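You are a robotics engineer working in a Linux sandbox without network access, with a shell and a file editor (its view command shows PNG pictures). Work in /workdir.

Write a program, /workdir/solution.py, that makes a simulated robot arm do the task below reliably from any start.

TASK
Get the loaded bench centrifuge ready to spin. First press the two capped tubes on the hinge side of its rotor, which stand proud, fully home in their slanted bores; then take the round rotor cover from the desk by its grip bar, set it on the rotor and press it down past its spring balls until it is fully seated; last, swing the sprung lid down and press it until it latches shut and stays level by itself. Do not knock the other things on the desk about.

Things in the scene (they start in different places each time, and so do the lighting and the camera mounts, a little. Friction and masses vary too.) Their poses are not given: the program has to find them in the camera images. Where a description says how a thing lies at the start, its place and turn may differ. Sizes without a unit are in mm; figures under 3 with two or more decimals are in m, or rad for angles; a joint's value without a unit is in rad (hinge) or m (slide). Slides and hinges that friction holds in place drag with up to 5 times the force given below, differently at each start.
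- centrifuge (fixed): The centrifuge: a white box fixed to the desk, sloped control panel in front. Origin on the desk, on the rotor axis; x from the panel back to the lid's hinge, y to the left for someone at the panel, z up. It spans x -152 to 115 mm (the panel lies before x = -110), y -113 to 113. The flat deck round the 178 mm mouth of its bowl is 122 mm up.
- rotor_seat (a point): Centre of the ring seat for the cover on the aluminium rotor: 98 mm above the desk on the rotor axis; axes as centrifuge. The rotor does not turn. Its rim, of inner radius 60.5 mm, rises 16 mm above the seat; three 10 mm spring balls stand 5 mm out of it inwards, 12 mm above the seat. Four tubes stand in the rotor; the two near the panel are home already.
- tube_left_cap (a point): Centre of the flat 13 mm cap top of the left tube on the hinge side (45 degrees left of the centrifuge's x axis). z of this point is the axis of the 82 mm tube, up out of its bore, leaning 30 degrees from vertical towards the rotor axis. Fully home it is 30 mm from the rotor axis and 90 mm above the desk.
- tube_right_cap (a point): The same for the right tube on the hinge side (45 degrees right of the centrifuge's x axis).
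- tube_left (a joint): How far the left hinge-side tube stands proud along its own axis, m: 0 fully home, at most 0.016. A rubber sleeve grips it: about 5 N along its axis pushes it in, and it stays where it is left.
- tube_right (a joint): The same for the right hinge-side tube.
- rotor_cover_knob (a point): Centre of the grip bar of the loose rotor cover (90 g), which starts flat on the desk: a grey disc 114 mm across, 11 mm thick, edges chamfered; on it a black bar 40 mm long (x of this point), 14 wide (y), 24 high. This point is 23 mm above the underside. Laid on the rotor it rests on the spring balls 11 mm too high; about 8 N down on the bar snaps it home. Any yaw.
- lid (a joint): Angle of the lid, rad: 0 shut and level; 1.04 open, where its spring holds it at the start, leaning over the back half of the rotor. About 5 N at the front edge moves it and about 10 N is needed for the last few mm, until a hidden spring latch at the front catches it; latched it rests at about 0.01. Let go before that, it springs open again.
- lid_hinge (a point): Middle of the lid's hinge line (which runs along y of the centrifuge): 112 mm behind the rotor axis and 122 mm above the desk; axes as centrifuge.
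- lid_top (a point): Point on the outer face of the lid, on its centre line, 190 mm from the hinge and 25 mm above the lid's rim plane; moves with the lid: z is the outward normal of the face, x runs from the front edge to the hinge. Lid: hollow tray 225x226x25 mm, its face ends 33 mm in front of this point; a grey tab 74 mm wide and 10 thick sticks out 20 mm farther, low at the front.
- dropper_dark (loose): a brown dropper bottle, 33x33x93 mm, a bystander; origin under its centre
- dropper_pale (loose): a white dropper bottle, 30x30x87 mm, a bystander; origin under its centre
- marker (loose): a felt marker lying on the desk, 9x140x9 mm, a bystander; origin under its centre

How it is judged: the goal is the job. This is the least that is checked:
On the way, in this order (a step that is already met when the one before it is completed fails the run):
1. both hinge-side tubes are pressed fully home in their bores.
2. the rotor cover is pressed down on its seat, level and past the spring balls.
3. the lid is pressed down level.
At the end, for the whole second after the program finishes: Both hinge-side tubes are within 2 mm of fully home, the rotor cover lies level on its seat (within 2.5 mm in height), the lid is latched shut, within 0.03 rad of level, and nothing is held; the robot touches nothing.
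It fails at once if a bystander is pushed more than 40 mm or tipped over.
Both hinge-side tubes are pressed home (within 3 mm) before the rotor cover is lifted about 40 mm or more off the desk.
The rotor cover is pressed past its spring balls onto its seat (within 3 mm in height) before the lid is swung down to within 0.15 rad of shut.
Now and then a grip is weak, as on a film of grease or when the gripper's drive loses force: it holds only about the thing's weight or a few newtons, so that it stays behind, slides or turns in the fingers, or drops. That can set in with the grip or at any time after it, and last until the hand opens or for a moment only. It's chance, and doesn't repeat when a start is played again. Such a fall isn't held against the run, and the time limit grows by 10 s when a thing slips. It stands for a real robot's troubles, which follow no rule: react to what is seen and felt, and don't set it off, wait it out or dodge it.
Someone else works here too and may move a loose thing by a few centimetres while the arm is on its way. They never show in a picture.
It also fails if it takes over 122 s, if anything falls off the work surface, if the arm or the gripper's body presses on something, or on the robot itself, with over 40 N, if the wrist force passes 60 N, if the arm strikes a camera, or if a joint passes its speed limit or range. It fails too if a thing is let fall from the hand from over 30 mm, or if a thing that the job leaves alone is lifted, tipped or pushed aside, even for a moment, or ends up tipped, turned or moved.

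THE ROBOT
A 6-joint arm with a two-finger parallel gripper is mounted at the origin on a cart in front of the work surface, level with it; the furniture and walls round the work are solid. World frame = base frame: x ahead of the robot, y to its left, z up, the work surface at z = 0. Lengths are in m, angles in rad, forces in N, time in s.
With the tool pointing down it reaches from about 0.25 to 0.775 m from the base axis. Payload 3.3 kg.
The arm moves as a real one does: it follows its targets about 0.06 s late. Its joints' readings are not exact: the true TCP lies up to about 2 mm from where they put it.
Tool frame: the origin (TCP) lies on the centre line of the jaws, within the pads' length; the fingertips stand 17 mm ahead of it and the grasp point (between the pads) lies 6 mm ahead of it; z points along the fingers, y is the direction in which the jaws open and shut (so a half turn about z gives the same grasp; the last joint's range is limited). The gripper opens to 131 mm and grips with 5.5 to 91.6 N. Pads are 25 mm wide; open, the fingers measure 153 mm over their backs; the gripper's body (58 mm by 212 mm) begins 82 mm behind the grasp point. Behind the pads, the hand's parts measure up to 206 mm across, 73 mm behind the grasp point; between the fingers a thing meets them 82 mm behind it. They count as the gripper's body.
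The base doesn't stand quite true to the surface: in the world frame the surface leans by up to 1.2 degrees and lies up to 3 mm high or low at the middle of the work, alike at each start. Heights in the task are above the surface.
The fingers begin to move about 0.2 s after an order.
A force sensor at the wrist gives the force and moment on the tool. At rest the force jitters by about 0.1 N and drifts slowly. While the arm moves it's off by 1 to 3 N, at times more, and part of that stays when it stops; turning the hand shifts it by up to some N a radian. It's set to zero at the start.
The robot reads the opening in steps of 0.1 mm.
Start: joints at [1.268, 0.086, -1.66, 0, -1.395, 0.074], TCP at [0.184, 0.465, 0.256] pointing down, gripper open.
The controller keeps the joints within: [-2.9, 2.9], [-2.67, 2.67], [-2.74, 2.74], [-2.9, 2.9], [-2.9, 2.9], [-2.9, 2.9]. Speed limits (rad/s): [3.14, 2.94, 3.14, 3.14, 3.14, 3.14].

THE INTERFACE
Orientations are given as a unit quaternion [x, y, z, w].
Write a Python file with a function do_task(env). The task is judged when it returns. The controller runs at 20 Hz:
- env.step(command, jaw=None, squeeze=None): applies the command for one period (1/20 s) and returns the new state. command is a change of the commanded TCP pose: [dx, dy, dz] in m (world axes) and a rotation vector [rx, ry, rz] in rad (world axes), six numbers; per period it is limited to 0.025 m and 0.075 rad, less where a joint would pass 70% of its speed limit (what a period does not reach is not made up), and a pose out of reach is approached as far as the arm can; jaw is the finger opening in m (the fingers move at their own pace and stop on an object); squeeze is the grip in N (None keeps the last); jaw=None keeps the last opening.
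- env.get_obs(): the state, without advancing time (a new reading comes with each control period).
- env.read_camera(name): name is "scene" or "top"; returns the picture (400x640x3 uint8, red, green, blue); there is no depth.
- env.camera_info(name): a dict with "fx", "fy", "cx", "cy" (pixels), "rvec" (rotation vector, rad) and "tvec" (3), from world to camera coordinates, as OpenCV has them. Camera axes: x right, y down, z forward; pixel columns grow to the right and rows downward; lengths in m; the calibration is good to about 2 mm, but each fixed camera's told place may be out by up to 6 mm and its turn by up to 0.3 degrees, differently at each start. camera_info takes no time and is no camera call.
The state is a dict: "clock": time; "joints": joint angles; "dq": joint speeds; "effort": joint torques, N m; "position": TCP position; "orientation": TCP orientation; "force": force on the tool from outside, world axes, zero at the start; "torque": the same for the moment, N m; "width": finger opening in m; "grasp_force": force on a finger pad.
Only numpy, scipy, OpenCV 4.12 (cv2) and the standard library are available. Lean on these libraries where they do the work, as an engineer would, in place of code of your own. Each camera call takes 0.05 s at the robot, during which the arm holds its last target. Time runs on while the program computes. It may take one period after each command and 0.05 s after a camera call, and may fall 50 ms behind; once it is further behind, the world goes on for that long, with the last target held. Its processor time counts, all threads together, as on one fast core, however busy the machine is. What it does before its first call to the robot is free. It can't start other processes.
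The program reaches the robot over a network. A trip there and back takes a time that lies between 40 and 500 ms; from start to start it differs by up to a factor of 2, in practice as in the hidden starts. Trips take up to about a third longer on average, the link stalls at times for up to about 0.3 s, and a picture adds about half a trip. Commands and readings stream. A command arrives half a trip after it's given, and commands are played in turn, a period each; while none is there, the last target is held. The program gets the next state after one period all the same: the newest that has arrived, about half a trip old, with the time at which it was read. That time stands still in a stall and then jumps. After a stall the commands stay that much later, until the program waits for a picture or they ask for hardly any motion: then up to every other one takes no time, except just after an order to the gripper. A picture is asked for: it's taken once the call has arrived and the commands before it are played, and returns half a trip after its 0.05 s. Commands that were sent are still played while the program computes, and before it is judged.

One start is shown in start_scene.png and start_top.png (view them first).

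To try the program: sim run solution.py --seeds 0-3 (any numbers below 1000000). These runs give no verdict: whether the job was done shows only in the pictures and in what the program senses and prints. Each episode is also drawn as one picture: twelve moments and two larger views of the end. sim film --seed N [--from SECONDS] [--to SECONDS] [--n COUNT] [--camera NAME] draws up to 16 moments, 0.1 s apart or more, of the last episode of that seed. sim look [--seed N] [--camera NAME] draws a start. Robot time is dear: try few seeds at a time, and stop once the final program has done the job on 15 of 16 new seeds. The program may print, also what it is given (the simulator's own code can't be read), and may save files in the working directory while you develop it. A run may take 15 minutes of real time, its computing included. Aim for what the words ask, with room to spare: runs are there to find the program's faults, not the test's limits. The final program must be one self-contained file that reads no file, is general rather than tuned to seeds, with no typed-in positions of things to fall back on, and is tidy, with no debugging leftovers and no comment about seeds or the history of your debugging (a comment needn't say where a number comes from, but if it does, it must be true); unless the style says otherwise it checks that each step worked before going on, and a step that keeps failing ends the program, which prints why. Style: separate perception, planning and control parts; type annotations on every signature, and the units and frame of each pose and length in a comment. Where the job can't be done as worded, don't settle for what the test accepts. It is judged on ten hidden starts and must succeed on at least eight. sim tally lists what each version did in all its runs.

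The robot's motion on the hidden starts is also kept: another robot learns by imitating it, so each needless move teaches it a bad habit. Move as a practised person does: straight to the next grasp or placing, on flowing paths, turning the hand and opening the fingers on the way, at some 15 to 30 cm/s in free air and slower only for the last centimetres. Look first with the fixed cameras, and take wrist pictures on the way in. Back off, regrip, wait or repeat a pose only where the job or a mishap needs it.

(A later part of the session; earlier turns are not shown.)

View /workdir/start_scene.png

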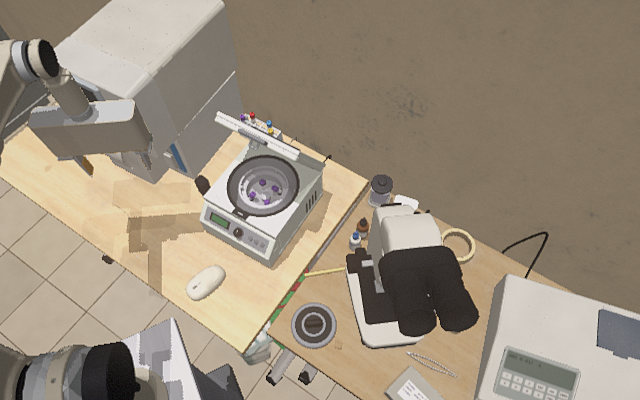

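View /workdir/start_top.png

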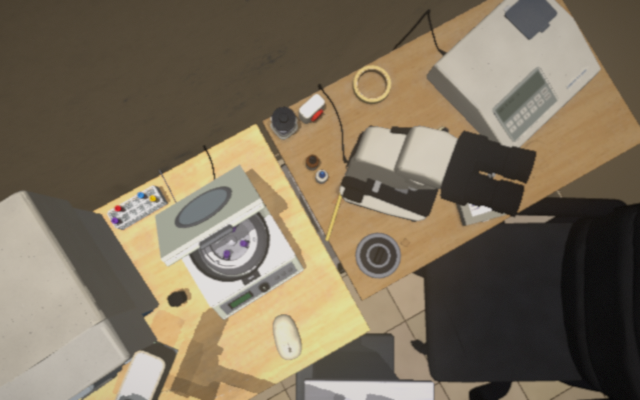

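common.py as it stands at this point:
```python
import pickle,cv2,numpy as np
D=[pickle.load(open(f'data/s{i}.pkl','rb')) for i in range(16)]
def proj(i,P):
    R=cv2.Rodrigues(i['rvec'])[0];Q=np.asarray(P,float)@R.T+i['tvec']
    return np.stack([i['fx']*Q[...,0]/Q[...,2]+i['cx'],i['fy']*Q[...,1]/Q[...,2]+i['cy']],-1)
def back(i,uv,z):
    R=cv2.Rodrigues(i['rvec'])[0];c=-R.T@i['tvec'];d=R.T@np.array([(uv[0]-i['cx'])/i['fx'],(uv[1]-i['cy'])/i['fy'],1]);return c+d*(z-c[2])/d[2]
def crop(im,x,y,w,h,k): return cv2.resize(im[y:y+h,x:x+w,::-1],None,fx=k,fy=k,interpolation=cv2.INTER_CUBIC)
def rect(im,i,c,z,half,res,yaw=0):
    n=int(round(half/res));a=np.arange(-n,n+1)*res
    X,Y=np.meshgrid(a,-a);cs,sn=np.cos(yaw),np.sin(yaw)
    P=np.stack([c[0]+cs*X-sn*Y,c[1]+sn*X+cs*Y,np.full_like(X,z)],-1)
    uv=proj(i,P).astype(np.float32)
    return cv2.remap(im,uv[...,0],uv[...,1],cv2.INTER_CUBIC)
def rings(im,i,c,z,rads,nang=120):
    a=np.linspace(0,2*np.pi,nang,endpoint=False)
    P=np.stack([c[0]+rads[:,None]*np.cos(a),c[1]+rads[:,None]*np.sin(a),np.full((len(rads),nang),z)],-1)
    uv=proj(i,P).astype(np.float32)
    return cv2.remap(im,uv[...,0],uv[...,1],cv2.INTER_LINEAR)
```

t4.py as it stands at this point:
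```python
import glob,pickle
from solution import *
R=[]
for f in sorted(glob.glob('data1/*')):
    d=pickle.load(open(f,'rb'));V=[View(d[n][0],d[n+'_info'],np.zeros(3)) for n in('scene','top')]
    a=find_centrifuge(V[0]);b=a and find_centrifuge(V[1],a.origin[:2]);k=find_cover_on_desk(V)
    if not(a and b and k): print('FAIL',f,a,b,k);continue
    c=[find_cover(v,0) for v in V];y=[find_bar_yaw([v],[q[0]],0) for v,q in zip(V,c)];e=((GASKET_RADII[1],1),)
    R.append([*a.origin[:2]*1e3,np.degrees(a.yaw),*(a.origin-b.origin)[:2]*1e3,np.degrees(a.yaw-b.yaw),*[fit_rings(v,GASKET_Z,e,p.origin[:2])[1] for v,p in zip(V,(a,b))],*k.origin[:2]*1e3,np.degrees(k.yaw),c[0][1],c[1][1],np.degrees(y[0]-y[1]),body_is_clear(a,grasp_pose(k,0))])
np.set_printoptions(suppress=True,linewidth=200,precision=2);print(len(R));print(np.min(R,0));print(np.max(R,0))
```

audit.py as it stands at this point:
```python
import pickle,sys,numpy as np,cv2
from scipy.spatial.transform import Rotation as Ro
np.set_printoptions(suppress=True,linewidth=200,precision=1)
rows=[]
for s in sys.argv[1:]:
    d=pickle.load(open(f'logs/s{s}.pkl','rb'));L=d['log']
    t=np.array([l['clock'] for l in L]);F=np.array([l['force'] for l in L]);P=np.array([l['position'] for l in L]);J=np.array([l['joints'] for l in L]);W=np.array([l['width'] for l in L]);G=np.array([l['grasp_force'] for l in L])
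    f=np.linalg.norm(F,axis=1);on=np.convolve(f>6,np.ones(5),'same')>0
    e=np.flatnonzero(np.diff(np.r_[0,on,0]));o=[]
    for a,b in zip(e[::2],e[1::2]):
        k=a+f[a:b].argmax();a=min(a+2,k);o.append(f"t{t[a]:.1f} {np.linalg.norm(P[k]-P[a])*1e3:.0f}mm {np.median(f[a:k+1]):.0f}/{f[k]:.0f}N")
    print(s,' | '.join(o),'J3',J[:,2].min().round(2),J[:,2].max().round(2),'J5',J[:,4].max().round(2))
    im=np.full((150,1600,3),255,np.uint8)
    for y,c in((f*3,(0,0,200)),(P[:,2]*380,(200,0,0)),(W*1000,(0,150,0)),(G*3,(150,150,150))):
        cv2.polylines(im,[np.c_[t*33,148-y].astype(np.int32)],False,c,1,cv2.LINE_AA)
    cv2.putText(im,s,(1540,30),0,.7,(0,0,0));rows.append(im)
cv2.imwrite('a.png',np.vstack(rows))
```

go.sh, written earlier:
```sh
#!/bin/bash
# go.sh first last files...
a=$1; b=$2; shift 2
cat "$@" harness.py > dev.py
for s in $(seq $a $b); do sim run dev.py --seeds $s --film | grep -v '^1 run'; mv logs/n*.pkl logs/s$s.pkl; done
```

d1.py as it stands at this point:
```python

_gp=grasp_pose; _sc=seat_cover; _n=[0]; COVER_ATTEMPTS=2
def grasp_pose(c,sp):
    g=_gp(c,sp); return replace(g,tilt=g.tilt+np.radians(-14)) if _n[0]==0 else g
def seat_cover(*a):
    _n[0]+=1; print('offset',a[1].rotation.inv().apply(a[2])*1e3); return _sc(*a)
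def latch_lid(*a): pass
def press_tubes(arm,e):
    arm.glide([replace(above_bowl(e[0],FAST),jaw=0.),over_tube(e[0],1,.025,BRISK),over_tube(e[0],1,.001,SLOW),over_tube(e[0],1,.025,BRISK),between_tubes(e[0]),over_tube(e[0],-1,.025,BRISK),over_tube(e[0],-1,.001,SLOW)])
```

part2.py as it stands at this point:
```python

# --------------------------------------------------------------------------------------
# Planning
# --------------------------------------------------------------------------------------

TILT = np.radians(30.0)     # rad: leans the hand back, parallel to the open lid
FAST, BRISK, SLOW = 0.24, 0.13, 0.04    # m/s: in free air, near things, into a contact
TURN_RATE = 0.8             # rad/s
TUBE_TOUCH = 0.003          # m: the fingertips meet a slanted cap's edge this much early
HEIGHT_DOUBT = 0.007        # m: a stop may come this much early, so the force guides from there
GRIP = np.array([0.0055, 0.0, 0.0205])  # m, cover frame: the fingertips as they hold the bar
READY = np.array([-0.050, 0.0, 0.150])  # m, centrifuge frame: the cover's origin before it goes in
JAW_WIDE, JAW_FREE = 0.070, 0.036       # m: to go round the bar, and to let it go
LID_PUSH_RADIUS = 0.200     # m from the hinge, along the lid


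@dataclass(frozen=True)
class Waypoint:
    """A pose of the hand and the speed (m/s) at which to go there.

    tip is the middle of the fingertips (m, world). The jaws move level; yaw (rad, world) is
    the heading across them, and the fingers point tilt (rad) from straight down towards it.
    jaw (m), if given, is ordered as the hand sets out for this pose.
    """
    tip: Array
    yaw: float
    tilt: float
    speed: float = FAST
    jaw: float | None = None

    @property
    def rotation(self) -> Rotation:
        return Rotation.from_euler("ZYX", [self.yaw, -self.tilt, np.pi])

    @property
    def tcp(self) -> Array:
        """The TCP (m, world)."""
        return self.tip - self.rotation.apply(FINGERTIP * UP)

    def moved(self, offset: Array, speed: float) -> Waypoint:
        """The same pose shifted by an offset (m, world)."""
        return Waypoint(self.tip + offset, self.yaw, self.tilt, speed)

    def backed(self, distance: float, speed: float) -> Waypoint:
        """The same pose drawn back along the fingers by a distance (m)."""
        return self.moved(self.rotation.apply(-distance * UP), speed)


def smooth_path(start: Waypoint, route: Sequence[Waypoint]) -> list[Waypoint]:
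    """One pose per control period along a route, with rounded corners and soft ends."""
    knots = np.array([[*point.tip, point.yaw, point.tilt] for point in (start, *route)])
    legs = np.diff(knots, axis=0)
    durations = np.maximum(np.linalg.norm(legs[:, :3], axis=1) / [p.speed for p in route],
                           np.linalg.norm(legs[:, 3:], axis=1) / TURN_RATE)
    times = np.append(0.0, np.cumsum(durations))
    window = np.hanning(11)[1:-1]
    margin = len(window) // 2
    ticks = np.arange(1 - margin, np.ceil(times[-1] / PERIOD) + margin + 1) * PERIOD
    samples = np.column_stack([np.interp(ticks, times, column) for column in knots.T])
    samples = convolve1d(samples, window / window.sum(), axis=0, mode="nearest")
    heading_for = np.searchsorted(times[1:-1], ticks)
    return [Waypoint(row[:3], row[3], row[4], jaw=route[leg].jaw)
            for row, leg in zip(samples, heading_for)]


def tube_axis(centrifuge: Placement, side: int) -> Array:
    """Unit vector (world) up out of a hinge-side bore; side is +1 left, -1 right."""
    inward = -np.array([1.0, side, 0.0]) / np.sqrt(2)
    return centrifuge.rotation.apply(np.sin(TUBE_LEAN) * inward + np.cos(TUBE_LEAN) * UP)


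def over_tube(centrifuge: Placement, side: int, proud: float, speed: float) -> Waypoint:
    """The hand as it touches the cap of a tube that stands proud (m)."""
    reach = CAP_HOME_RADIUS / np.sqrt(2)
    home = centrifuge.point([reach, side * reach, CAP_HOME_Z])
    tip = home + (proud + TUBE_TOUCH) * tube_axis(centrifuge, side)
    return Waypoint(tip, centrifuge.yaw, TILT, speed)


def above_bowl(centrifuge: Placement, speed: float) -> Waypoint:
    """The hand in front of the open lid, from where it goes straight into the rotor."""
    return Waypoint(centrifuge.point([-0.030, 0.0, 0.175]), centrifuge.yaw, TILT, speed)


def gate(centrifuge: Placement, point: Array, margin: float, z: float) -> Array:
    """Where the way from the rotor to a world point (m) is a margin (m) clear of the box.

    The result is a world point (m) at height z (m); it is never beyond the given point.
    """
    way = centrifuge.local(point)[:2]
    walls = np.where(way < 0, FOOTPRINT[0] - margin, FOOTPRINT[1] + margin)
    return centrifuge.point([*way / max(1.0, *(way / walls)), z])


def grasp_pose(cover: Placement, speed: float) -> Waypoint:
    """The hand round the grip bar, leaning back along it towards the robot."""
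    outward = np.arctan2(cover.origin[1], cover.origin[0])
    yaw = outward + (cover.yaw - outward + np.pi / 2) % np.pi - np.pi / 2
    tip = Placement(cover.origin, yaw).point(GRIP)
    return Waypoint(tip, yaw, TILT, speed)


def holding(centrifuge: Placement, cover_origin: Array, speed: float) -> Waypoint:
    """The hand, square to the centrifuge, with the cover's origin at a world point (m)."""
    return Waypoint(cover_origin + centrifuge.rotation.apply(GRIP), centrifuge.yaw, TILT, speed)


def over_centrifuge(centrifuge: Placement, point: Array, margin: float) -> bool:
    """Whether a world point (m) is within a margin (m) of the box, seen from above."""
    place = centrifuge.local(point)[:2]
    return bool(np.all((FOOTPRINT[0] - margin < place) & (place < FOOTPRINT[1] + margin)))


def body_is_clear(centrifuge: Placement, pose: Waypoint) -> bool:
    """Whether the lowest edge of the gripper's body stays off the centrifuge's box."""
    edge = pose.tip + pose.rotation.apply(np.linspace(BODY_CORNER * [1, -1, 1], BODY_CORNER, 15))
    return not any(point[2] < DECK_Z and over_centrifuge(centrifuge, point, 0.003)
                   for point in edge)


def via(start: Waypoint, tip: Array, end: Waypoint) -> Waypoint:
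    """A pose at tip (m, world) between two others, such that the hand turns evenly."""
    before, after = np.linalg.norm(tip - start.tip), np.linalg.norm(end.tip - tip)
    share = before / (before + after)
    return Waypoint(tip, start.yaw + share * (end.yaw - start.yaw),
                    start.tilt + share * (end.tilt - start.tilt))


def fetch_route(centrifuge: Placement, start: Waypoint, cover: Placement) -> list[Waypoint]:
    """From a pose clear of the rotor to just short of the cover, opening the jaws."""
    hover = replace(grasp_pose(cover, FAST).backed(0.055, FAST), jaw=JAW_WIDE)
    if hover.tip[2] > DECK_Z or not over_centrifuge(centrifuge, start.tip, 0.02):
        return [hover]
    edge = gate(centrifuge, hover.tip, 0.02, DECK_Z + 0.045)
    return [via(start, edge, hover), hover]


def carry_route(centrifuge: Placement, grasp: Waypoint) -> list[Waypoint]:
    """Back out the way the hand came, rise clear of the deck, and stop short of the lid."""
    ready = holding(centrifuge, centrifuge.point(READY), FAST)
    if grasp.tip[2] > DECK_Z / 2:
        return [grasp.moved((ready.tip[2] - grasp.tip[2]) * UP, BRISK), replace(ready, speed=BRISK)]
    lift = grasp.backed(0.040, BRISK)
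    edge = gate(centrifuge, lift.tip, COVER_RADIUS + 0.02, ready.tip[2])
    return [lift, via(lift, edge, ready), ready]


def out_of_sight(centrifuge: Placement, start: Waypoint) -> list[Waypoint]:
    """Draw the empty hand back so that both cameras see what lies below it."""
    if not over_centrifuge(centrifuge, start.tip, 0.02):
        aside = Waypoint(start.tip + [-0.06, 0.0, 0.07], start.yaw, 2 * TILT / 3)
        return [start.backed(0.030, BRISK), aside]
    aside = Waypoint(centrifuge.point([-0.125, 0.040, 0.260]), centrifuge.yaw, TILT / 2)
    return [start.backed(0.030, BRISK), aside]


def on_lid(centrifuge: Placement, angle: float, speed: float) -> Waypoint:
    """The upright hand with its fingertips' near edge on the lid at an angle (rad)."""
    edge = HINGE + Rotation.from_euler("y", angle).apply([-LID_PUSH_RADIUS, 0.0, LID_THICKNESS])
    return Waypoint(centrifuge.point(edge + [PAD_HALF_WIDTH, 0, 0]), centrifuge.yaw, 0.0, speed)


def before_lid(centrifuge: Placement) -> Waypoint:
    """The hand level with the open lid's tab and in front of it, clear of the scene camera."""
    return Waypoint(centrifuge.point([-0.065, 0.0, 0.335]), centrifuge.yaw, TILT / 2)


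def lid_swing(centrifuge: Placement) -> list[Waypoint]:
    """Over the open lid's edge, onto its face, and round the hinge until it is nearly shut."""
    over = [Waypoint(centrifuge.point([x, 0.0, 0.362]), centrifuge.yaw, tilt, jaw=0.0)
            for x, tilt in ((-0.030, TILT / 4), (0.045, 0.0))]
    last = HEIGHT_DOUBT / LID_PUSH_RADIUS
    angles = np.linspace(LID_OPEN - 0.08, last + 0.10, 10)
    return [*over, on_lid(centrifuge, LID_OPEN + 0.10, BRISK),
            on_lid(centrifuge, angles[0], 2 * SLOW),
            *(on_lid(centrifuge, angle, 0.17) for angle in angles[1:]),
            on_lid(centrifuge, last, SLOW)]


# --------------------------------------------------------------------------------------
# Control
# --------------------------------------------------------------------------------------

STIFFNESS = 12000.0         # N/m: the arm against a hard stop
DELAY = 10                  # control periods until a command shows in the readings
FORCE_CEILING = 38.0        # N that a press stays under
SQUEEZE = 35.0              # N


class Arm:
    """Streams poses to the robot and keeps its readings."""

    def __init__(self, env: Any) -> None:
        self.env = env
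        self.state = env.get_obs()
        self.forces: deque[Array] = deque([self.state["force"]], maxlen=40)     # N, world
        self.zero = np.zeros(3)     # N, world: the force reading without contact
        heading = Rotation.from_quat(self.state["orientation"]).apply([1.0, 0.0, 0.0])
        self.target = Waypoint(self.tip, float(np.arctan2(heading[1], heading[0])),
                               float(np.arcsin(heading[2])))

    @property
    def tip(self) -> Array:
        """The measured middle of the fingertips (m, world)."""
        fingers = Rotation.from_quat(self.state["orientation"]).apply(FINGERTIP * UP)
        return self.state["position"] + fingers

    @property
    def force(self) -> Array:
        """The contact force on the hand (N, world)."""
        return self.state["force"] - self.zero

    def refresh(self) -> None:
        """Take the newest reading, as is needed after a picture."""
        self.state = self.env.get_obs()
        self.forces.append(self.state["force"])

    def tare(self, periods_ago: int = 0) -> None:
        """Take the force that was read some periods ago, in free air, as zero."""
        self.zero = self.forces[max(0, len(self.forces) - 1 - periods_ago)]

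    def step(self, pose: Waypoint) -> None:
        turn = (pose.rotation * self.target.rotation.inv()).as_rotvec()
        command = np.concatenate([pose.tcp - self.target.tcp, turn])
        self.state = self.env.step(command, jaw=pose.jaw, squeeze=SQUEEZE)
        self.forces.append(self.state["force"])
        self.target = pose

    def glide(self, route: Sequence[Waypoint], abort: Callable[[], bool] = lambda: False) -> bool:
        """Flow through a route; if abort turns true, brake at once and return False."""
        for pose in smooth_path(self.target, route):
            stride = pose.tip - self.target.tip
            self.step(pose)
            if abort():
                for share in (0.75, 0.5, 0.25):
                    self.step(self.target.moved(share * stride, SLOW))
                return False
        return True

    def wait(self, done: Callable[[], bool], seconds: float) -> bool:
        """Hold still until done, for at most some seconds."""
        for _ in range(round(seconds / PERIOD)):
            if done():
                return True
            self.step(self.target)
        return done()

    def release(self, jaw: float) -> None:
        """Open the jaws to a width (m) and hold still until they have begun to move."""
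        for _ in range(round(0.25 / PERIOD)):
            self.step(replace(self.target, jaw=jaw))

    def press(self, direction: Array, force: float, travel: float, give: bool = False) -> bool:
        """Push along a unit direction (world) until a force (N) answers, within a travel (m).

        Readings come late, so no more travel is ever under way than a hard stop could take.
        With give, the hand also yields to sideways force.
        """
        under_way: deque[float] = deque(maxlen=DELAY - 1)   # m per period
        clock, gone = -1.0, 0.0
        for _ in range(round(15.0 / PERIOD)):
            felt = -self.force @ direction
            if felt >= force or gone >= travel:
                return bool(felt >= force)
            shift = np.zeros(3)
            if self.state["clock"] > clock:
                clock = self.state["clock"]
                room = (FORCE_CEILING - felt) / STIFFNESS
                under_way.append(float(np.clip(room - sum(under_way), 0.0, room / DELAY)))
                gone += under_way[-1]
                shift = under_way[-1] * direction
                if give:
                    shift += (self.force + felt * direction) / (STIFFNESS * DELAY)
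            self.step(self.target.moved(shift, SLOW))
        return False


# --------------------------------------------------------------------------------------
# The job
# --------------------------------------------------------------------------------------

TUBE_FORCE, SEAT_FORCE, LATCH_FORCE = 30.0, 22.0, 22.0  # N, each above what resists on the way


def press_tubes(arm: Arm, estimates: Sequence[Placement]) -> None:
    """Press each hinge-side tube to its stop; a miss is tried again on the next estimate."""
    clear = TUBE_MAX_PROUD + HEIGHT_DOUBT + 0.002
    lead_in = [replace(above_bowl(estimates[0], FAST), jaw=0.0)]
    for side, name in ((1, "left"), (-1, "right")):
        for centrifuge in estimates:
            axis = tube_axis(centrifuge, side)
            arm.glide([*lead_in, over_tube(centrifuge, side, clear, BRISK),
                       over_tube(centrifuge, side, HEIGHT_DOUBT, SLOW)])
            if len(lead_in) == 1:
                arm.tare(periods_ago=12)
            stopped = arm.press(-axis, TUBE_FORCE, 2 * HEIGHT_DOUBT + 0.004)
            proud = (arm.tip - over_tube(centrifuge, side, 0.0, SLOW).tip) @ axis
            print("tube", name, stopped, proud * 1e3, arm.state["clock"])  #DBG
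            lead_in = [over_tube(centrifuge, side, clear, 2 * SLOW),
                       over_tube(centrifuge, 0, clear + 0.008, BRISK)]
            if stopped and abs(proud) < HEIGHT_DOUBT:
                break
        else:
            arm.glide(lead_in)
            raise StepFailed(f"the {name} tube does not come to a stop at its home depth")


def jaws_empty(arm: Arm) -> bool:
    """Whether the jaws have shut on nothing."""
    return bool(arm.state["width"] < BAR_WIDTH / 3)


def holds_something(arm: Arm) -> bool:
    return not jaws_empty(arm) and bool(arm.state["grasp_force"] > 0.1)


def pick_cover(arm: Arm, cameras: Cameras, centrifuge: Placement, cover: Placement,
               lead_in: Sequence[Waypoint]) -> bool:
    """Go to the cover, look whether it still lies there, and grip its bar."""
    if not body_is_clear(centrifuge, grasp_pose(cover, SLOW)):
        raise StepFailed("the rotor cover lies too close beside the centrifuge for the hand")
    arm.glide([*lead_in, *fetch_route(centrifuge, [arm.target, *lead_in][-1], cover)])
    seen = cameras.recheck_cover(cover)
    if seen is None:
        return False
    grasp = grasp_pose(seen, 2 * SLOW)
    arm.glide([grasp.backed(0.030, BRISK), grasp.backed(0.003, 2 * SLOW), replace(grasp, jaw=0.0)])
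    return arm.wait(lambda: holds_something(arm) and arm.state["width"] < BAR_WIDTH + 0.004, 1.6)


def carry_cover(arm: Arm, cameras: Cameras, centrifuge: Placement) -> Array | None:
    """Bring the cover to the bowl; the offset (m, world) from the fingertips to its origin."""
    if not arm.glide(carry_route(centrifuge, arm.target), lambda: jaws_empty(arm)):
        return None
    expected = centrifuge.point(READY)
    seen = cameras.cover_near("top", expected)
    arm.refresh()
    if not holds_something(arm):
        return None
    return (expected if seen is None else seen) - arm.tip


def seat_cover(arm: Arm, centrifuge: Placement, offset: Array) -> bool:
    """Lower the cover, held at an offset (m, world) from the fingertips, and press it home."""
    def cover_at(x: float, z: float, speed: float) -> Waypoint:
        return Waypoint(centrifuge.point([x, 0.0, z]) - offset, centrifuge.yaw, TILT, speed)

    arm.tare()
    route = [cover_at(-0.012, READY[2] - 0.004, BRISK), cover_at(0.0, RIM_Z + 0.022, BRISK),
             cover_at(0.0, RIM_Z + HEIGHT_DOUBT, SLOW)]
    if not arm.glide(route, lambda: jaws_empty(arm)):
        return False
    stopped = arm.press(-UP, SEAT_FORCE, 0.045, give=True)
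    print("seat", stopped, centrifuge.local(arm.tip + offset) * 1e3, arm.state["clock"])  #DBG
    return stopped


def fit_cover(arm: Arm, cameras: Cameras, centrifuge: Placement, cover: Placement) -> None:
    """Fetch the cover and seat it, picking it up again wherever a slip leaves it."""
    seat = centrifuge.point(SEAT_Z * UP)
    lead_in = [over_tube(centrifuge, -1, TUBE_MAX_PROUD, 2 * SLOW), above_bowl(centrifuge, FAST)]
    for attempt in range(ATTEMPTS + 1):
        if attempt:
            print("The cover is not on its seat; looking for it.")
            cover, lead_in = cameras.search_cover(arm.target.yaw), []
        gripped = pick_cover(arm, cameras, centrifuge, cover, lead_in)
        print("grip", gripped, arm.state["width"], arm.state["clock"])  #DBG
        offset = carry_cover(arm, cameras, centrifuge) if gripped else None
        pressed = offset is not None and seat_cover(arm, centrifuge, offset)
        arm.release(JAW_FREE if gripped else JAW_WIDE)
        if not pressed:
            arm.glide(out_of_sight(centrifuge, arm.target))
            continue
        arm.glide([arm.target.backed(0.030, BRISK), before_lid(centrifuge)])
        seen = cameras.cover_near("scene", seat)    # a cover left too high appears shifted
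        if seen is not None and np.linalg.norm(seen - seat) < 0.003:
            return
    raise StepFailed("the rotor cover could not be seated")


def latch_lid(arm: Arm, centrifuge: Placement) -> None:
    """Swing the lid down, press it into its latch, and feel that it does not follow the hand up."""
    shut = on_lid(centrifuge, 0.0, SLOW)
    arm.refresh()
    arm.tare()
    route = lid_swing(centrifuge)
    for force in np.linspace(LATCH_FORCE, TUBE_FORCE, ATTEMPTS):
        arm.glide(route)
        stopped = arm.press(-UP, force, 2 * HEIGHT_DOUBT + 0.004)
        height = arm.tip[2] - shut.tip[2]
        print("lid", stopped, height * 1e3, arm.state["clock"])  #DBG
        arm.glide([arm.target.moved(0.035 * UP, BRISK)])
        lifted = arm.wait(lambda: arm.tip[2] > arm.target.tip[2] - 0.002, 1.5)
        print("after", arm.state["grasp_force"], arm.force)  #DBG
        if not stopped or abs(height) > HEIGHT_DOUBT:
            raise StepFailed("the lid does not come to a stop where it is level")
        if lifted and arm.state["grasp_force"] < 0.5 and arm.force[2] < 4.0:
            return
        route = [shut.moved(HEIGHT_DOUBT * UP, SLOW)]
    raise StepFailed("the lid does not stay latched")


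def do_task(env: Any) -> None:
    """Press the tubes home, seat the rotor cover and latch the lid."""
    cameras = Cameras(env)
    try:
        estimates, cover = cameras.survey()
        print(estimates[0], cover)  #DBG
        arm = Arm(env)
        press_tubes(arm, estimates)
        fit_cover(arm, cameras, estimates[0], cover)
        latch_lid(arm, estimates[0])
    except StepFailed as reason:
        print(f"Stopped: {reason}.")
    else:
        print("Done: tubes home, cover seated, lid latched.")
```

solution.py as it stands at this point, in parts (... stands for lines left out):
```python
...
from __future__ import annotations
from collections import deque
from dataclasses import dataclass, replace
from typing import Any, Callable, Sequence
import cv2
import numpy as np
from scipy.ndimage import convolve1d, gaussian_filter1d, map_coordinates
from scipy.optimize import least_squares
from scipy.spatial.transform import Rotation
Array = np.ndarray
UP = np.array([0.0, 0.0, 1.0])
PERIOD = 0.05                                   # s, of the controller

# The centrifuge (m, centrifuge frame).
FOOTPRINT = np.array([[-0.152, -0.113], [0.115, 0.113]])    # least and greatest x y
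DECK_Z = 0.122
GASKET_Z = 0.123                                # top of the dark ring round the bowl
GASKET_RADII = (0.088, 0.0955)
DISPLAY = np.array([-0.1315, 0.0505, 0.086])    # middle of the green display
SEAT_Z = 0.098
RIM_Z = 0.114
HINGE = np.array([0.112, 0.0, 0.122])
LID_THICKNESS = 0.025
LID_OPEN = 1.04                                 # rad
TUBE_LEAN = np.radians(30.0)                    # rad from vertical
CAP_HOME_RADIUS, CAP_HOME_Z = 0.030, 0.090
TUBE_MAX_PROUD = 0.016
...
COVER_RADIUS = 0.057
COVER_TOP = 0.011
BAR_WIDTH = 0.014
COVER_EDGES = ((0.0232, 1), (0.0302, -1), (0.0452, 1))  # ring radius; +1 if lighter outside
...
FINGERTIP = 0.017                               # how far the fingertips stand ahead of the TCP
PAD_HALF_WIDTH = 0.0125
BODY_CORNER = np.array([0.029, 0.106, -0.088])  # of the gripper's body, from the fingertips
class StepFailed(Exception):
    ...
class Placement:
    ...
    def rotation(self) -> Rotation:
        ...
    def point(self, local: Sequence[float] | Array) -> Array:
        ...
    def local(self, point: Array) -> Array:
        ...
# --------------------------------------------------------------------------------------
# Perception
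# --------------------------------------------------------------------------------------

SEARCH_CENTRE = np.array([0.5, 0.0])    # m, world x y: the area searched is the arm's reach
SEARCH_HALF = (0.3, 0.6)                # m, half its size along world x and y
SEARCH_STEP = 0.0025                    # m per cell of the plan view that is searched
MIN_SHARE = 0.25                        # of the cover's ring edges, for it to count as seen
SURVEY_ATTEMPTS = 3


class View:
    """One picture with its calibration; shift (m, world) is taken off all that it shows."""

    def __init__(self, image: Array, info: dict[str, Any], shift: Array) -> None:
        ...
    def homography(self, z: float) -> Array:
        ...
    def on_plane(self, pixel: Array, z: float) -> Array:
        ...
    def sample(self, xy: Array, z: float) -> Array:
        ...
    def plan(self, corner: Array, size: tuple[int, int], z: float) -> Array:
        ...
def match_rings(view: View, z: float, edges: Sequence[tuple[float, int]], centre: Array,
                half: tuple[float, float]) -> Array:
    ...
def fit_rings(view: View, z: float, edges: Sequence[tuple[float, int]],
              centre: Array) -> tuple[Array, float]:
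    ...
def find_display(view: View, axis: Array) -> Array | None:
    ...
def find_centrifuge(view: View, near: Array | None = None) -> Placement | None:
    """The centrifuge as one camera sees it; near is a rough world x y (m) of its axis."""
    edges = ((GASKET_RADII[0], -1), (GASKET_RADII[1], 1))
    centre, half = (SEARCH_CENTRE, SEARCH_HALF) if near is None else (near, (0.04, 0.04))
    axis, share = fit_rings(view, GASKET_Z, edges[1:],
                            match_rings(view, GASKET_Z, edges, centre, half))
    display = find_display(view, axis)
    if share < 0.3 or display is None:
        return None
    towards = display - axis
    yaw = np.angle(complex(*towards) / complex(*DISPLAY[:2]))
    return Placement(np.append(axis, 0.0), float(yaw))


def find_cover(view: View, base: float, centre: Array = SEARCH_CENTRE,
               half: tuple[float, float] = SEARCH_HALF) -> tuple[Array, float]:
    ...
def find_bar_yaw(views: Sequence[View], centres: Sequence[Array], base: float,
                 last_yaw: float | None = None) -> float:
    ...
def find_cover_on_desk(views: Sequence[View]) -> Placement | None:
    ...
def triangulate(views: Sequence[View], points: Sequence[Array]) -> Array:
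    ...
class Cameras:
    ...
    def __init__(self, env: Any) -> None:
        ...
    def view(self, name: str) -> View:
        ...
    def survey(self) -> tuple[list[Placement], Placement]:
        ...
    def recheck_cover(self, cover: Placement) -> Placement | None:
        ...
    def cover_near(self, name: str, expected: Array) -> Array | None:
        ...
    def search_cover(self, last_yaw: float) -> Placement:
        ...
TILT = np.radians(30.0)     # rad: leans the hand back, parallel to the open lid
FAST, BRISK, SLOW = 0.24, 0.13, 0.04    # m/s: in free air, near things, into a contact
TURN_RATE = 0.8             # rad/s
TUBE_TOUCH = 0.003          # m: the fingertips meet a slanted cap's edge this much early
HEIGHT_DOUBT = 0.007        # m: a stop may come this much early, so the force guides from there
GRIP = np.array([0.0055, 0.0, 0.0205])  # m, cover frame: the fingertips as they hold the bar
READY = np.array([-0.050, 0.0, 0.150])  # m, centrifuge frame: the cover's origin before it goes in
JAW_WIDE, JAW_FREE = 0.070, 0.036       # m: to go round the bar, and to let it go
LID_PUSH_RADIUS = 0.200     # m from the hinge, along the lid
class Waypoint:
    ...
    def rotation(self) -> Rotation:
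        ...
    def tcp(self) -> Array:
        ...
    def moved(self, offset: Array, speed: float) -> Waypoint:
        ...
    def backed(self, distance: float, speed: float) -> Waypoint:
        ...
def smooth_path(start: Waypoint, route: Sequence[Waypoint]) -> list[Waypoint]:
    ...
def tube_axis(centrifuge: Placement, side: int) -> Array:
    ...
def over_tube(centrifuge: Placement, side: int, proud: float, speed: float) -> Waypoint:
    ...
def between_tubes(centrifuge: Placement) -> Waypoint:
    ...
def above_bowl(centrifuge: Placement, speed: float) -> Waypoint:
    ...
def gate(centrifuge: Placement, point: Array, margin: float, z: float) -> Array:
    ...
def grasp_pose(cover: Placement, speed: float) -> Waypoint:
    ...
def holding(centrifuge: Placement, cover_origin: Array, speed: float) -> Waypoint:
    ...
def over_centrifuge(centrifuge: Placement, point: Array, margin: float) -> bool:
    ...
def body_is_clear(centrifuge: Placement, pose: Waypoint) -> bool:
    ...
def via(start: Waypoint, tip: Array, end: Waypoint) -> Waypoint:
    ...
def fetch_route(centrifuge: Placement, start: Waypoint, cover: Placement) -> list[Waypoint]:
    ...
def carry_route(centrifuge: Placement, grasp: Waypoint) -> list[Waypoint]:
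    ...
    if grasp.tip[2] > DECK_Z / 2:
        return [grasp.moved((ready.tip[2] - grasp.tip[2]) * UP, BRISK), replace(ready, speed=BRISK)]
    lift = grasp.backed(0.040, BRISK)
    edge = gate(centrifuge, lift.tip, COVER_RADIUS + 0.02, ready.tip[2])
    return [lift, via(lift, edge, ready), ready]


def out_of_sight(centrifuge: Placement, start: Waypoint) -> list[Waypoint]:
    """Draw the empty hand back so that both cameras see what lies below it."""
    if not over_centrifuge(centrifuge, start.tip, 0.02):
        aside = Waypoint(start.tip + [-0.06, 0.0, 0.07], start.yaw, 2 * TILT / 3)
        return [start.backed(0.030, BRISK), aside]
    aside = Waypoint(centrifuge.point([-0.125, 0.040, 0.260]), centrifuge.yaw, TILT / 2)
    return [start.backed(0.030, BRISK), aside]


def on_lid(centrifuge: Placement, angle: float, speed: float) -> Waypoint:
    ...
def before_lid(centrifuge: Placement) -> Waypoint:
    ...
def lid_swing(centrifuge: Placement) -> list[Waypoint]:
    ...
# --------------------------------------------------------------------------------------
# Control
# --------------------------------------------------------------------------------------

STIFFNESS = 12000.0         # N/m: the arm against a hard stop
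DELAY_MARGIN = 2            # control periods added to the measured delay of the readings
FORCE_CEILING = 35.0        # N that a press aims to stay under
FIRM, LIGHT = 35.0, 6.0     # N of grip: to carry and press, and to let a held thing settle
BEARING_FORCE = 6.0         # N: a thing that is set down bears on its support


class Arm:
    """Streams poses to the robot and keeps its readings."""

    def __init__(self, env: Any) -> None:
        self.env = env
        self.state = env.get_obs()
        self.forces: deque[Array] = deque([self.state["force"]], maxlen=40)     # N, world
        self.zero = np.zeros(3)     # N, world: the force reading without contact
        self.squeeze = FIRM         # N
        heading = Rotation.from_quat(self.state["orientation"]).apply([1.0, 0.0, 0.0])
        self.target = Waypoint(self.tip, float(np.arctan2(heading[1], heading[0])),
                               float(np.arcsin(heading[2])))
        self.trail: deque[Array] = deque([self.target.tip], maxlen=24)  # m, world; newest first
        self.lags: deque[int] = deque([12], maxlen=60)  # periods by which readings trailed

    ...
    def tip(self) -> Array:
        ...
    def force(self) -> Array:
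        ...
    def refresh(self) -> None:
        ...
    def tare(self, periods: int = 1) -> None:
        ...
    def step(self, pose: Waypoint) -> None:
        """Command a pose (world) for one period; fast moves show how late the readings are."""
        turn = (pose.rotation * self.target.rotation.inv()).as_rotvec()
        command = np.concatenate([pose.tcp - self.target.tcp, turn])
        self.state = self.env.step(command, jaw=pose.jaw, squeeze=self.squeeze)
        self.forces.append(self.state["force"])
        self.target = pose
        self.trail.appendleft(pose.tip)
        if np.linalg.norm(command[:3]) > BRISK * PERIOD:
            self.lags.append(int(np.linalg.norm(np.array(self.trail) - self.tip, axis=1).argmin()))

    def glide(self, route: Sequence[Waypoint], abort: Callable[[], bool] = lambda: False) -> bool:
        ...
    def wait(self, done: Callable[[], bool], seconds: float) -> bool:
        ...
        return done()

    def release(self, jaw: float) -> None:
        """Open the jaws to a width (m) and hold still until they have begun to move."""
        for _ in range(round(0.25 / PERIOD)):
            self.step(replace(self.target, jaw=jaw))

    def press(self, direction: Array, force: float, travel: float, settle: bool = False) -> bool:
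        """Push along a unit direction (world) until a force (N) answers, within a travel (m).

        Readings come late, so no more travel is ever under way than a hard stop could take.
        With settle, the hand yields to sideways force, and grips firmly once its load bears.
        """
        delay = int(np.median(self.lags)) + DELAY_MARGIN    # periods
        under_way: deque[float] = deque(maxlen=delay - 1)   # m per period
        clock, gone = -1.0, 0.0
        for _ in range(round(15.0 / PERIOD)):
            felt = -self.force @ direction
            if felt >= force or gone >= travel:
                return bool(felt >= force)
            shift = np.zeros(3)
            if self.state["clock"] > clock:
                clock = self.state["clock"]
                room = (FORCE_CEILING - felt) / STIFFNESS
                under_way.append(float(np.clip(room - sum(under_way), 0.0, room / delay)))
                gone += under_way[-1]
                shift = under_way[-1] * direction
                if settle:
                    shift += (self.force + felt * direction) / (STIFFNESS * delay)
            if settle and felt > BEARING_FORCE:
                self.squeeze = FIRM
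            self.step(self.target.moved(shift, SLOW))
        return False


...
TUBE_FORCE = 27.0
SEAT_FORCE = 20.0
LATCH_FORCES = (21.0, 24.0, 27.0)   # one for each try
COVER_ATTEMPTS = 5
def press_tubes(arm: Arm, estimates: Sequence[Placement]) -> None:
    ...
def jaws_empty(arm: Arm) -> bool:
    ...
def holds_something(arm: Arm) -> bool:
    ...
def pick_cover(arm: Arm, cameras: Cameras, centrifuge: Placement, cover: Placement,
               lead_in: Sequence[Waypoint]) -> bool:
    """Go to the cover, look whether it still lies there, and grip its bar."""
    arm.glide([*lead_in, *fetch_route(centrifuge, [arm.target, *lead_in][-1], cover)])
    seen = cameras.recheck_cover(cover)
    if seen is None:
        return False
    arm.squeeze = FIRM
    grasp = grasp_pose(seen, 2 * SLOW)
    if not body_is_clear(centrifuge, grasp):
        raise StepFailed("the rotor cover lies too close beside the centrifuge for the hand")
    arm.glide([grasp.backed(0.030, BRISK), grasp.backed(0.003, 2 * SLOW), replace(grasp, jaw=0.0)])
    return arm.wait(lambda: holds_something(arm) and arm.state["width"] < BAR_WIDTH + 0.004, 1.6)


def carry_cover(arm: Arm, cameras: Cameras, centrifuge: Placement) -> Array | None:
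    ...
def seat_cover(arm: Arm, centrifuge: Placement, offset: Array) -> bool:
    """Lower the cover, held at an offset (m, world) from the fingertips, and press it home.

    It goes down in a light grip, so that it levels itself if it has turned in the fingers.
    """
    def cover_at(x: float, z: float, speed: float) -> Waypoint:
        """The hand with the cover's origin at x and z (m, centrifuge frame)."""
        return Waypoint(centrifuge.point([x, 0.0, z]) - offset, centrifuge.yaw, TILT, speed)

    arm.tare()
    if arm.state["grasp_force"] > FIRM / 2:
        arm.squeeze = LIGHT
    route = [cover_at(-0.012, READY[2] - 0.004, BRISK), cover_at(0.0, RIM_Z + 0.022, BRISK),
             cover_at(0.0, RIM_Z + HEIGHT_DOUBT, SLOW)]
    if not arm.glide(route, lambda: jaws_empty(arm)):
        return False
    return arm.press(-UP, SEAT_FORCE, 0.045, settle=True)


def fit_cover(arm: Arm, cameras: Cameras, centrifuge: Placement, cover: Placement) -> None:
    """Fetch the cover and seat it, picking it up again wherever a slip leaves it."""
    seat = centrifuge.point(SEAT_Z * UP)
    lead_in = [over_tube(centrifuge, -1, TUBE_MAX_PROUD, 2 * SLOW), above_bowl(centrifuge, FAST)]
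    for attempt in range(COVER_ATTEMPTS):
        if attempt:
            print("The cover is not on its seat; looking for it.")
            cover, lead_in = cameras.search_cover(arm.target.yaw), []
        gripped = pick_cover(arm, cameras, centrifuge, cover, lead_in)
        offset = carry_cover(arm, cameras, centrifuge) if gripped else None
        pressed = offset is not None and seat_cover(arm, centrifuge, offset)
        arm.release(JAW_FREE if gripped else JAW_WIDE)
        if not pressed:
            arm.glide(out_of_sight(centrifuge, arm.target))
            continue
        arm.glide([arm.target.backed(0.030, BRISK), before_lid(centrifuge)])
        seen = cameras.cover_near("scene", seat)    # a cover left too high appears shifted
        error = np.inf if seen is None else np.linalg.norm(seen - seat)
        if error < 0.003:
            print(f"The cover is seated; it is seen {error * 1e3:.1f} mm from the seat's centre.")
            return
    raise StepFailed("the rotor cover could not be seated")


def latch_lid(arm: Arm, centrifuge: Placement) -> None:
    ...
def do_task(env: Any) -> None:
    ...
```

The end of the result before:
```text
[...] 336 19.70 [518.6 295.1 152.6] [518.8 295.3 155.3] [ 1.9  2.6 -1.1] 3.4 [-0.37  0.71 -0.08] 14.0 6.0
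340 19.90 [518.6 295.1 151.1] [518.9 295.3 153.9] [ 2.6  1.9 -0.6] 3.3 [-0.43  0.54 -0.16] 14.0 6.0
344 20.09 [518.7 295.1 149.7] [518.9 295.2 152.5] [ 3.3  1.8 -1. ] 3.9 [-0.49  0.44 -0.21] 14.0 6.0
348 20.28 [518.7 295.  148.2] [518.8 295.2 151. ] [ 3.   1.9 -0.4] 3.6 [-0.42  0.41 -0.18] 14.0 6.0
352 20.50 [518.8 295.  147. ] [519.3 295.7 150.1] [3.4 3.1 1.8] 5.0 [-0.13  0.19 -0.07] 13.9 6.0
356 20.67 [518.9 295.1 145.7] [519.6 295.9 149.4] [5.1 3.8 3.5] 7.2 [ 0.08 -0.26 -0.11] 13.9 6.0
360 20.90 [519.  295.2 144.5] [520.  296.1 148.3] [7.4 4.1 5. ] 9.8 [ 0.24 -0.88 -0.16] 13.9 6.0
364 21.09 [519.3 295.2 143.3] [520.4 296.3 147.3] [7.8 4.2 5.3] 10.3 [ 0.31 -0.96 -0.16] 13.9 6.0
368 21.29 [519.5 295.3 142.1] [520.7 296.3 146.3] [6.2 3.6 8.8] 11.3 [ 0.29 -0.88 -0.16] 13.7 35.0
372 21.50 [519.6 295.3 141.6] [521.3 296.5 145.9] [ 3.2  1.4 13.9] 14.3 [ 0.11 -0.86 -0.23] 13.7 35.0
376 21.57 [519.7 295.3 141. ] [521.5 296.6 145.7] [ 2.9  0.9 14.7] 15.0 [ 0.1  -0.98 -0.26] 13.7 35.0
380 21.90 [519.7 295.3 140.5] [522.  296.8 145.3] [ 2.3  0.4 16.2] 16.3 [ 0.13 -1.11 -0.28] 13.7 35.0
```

```bash
cd /workdir; cat > t8.py <<'E'
import glob
from common import *
from solution import *
R=[]
for f in sorted(glob.glob('data1/*')+glob.glob('data/*')):
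    d=pickle.load(open(f,'rb'));V=[View(d[n][0],d[n+'_info'],np.zeros(3)) for n in('scene','top')]
    a=find_centrifuge(V[0]);b=find_centrifuge(V[1],a.origin[:2]);r=[]
    for v,p in zip(V,(a,b)):
        an=np.linspace(0,2*np.pi,144,endpoint=False)+p.yaw;ry=np.c_[np.cos(an),np.sin(an)];of=np.linspace(-.004,.004,81)
        sp=p.origin[:2]+ry[:,None]*(.0955+of)[None,:,None];g=gaussian_filter1d(v.sample(sp,GASKET_Z),7,axis=1,order=1);k=g.argmax(1);ok=(g.max(1)>.5)&(k>0)&(k<80)
        pts=sp[ok,k[ok]];x=least_squares(lambda c:np.linalg.norm(pts-c[:2],axis=1)-c[2],[*p.origin[:2],.0955],loss='cauchy',f_scale=.0007).x
        r+=[*p.local(np.r_[x[:2],0])[:2]*1e3,x[2]*1e3]
    # near caps in the top view
    im=V[1].colour;w=np.clip(np.minimum(im[...,0],im[...,2])-im[...,1]-4,0,None);Y,X=np.mgrid[:400,:640];q=[]
    for sy in(1,-1):
        u=proj(d['top_info'],b.point([-.023,sy*.023,.086]));m=w*(np.hypot(X-u[0],Y-u[1])<7);q.append(b.local(back(d['top_info'],np.array([(m*X).sum(),(m*Y).sum()])/m.sum(),.086))[:2]*1e3)
    r+=[*np.mean(q,0),(q[0][1]-q[1][1])/2];R.append(r)
np.set_printoptions(suppress=True,precision=2);print(np.median(R,0),np.std(R,0))
E
python3 t8.py
```

```text
[ -0.01   0.01  95.72  -0.89   0.02  94.8  -24.4    0.63  23.68] [0.16 0.19 0.36 0.38 0.09 0.26 0.43 0.24 0.27]
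```

```bash
cd /workdir; python3 - <<'E'
s=open('solution.py').read()
def rep(a,b):
    global s
    assert s.count(a)==1,a
    s=s.replace(a,b)
rep('(0.088, 0.0955)','(0.088, 0.095)')
rep('''                if settle:
                    shift += (self.force + felt * direction) / (STIFFNESS * delay)
''','')
rep('''            if settle and felt > BEARING_FORCE:''','''            if felt > BEARING_FORCE:''')
rep(''', settle: bool = False)''',')');rep(', settle=True','')
rep('''        With settle, the hand yields to sideways force, and grips firmly once its load bears.
''','''        A light grip is made firm as soon as its load bears.
''')
rep('''def out_of_sight(''','''def rim_allowance(centrifuge: Placement, cover: Placement) -> Array:
    """How far (m, world) to aim off the rotor axis with a cover that was found where it is.

    A cover caught aslant in the rotor lies off centre towards the edge that is up on the rim.
    It keeps that slant in the fingers, so it is set down a little to the other side.
    """
    stray = (cover.origin - centrifuge.origin) * [1.0, 1.0, 0.0]
    distance = np.linalg.norm(stray)
    return -stray * 0.6 * 0.005 / max(distance, 0.005) if distance < 0.025 else np.zeros(3)


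def out_of_sight(''')
rep('''        pressed = offset is not None and seat_cover(arm, centrifuge, offset)
''','''        aim = rim_allowance(centrifuge, cover)
        pressed = offset is not None and seat_cover(arm, centrifuge, offset - aim)
''')
rep('-stray * 0.6 * 0.005 / max','-0.003 * stray / max')
open('solution.py','w').write(s)
E
python3 t4.py; sed -i 's/COVER_ATTEMPTS=2/COVER_ATTEMPTS=4/' pitch.py
cat >> pitch.py <<'E'
_ra=rim_allowance
def rim_allowance(c,k):
    print('found',c.local(k.origin).round(4)*1e3); return _ra(c,k)
E
for p in -14 14; do sed "s/PITCH/$p/" pitch.py > d1.py; echo LIGHT $p; ./go.sh 301 301 solution.py d1.py | grep -v drawn; python3 audit.py 301; done; sed "s/PITCH/-14/" pitch.py > d1.py; echo 'LIGHT=35' >> d1.py; echo FIRM; ./go.sh 301 301 solution.py d1.py; python3 audit.py 301
```

```text
39
[446.3  281.49  22.82 -10.32 -19.25  -1.05   0.42   0.44 451.93 -99.07 -29.     0.81   0.94  -5.     1.  ]
[532.92 352.49  37.28  11.71  15.43   2.88   0.94   0.56 516.48   5.92  38.     0.98   1.     8.     1.  ]
LIGHT -14
seed 301: ran (46.62 s, 0.22 s of it while the program computed)
  peaks (forces smoothed over 0.04 s; joint_speed as a share of its limit): {'wrist_N': 30.08, 'joint_speed': 0.38}; upsets: ['rotor_cover was moved 23 mm at 6.5 s']
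  printed:
    found [-219.7 -295.7    0. ]
    offset [ -3.11754165  -2.39350481 -21.74663088]
    The cover is not on its seat; looking for it.
    found [  7.6  -0.3 112.4]
    offset [ -4.78425585  -3.40712558 -24.01185012]
    The cover is not on its seat; looking for it.
    found [ -0.9   2.5 110. ]
    offset [ -5.85880719   0.9663233  -22.76169114]
    The cover is seated; it is seen 0.9 mm from the seat's centre.
301 t3.7 3mm 11/12N | t4.7 8mm 13/13N | t14.9 6mm 15/23N | t22.9 0mm 8/8N | t23.5 0mm 7/7N | t25.8 17mm 12/27N | t35.8 0mm 7/7N | t36.2 0mm 8/8N | t40.3 11mm 9/29N J3 -2.21 -1.64 J5 -0.42
LIGHT 14
seed 301: ran (21.28 s, 0.05 s of it while the program computed)
  peaks (forces smoothed over 0.04 s; joint_speed as a share of its limit): {'wrist_N': 27.65, 'joint_speed': 0.66}; upsets: ['rotor_cover was moved 23 mm at 6.5 s']
  printed:
    found [-219.7 -295.7    0. ]
    offset [ -8.99898803  -2.58812137 -21.71092803]
    The cover is seated; it is seen 0.6 mm from the seat's centre.
301 t3.7 3mm 11/12N | t4.7 8mm 13/13N | t16.1 5mm 20/27N J3 -2.51 -1.66 J5 -0.42
FIRM
seed 301: ran (34.87 s, 0.12 s of it while the program computed)
  peaks (forces smoothed over 0.04 s; joint_speed as a share of its limit): {'wrist_N': 22.88, 'joint_speed': 0.47}; upsets: ['rotor_cover was moved 23 mm at 6.5 s']
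  printed:
    found [-219.7 -295.7    0. ]
    offset [ -3.11754165  -2.39350481 -21.74663088]
    The cover is not on its seat; looking for it.
    found [  7.8   0.  112.5]
    offset [ -5.91747767  -0.97690353 -23.06367204]
    The cover is seated; it is seen 1.0 mm from the seat's centre.
seed 301 drawn, picture: /workdir/pics/film_98_301.png
301 t3.7 3mm 11/12N | t4.7 8mm 13/13N | t14.9 7mm 16/24N | t23.2 0mm 14/14N | t23.7 0mm 9/9N | t27.4 14mm 14/20N | t32.6 0mm 6/6N J3 -2.21 -1.64 J5 -0.42
```

```bash
cd /workdir; python3 - <<'E'
s=open('solution.py').read()
def rep(b,a):
    global s
    assert s.count(b)==1,b
    s=s.replace(b,a)
rep('''FIRM, LIGHT = 35.0, 6.0     # N of grip: to carry and press, and to let a held thing settle
BEARING_FORCE = 6.0         # N: a thing that is set down bears on its support
''','''SQUEEZE = 35.0              # N
''')
rep('squeeze=self.squeeze','squeeze=SQUEEZE')
rep('''        self.squeeze = FIRM         # N
''','')
rep('''        A light grip is made firm as soon as its load bears.
''','')
rep('''            if felt > BEARING_FORCE:
                self.squeeze = FIRM
''','')
rep('''press it home.

    It goes down in a light grip, so that it levels itself if it has turned in the fingers.
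    """
''','''press it home."""
''')
rep('''    if arm.state["grasp_force"] > FIRM / 2:
        arm.squeeze = LIGHT
''','')
rep('''    arm.squeeze = FIRM
''','')
rep('''            shift = np.zeros(3)
''','''            advance = 0.0
''')
rep('''                under_way.append(float(np.clip(room - sum(under_way), 0.0, room / delay)))
                gone += under_way[-1]
                shift = under_way[-1] * direction
''','''                advance = float(np.clip(room - sum(under_way), 0.0, room / delay))
                under_way.append(advance)
                gone += advance
''')
rep('self.target.moved(shift, SLOW)','self.target.moved(advance * direction, SLOW)')
rep('''            if self.state["clock"] > clock:
''','''            if self.state["clock"] > clock:     # no advance while the link stalls
''')
rep('if share < 0.3 or display','if share < MIN_SHARE or display')
rep("of the cover's ring edges, for it to count as seen","of a thing's ring edges, for it to count as seen")
open('solution.py','w').write(s)
E
for c in "4 -18" "6 15" "8 -9"; do set -- $c; sed "s/PITCH/$2/" pitch.py > d1.py; echo PITCH $2; ./go.sh $1 $1 solution.py d1.py | grep -v drawn; python3 audit.py $1; done
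```

```text
PITCH -18
seed 4: ran (68.23 s, 0.33 s of it while the program computed)
  peaks (forces smoothed over 0.04 s; joint_speed as a share of its limit): {'wrist_N': 34.63, 'joint_speed': 0.33}
  printed:
    found [-118.7 -270.1    0. ]
    offset [ -0.23760434   4.2505123  -21.70762127]
    The cover is not on its seat; looking for it.
    found [  8.4  -1.1 108.2]
    offset [ -3.1824994    3.90627316 -23.50272718]
    The cover is not on its seat; looking for it.
    found [ -0.8   1.2 110.5]
    offset [ -5.99432962   3.34176738 -22.90165156]
    The cover is not on its seat; looking for it.
    found [  3.2  -0.9 112.1]
    offset [ -3.10105489   2.50728502 -23.87987584]
    Stopped: the rotor cover could not be seated.
4 t4.2 0mm 10/10N | t5.3 0mm 7/7N | t18.5 1mm 24/34N | t25.8 0mm 34/34N | t30.9 1mm 6/7N | t31.5 8mm 15/21N | t42.7 0mm 7/7N | t48.0 5mm 12/28N | t57.3 0mm 6/6N | t62.2 0mm 7/7N | t62.6 4mm 12/20N J3 -2.17 -1.66 J5 -0.42
PITCH 15
seed 6: ran (23.82 s)
  peaks (forces smoothed over 0.04 s; joint_speed as a share of its limit): {'wrist_N': 33.64, 'joint_speed': 0.65}
  printed:
    found [-143.4 -352.7    0. ]
    offset [ -9.12400965  -0.04473635 -21.89065639]
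    The cover is seated; it is seen 2.0 mm from the seat's centre.
6 t3.5 0mm 15/15N | t4.5 6mm 10/11N | t6.8 0mm 6/6N | t8.1 0mm 6/6N | t9.0 0mm 8/8N | t10.8 0mm 6/6N | t15.3 15mm 23/35N J3 -2.66 -1.66 J5 -0.39
PITCH -9
seed 8: ran (21.09 s, 0.05 s of it while the program computed)
  peaks (forces smoothed over 0.04 s; joint_speed as a share of its limit): {'wrist_N': 19.69, 'joint_speed': 0.31}; upsets: ['rotor_cover was moved 16 mm at 7.0 s']
  printed:
    found [-249.  -315.5    0. ]
    offset [ -4.00799145  -2.84157427 -20.84612283]
    The cover is seated; it is seen 2.2 mm from the seat's centre.
8 t3.7 2mm 11/12N | t4.8 3mm 13/13N | t7.2 40mm 7/7N | t11.2 0mm 9/9N | t15.5 1mm 7/7N | t16.1 2mm 14/17N J3 -2.34 -1.66 J5 -0.43
```

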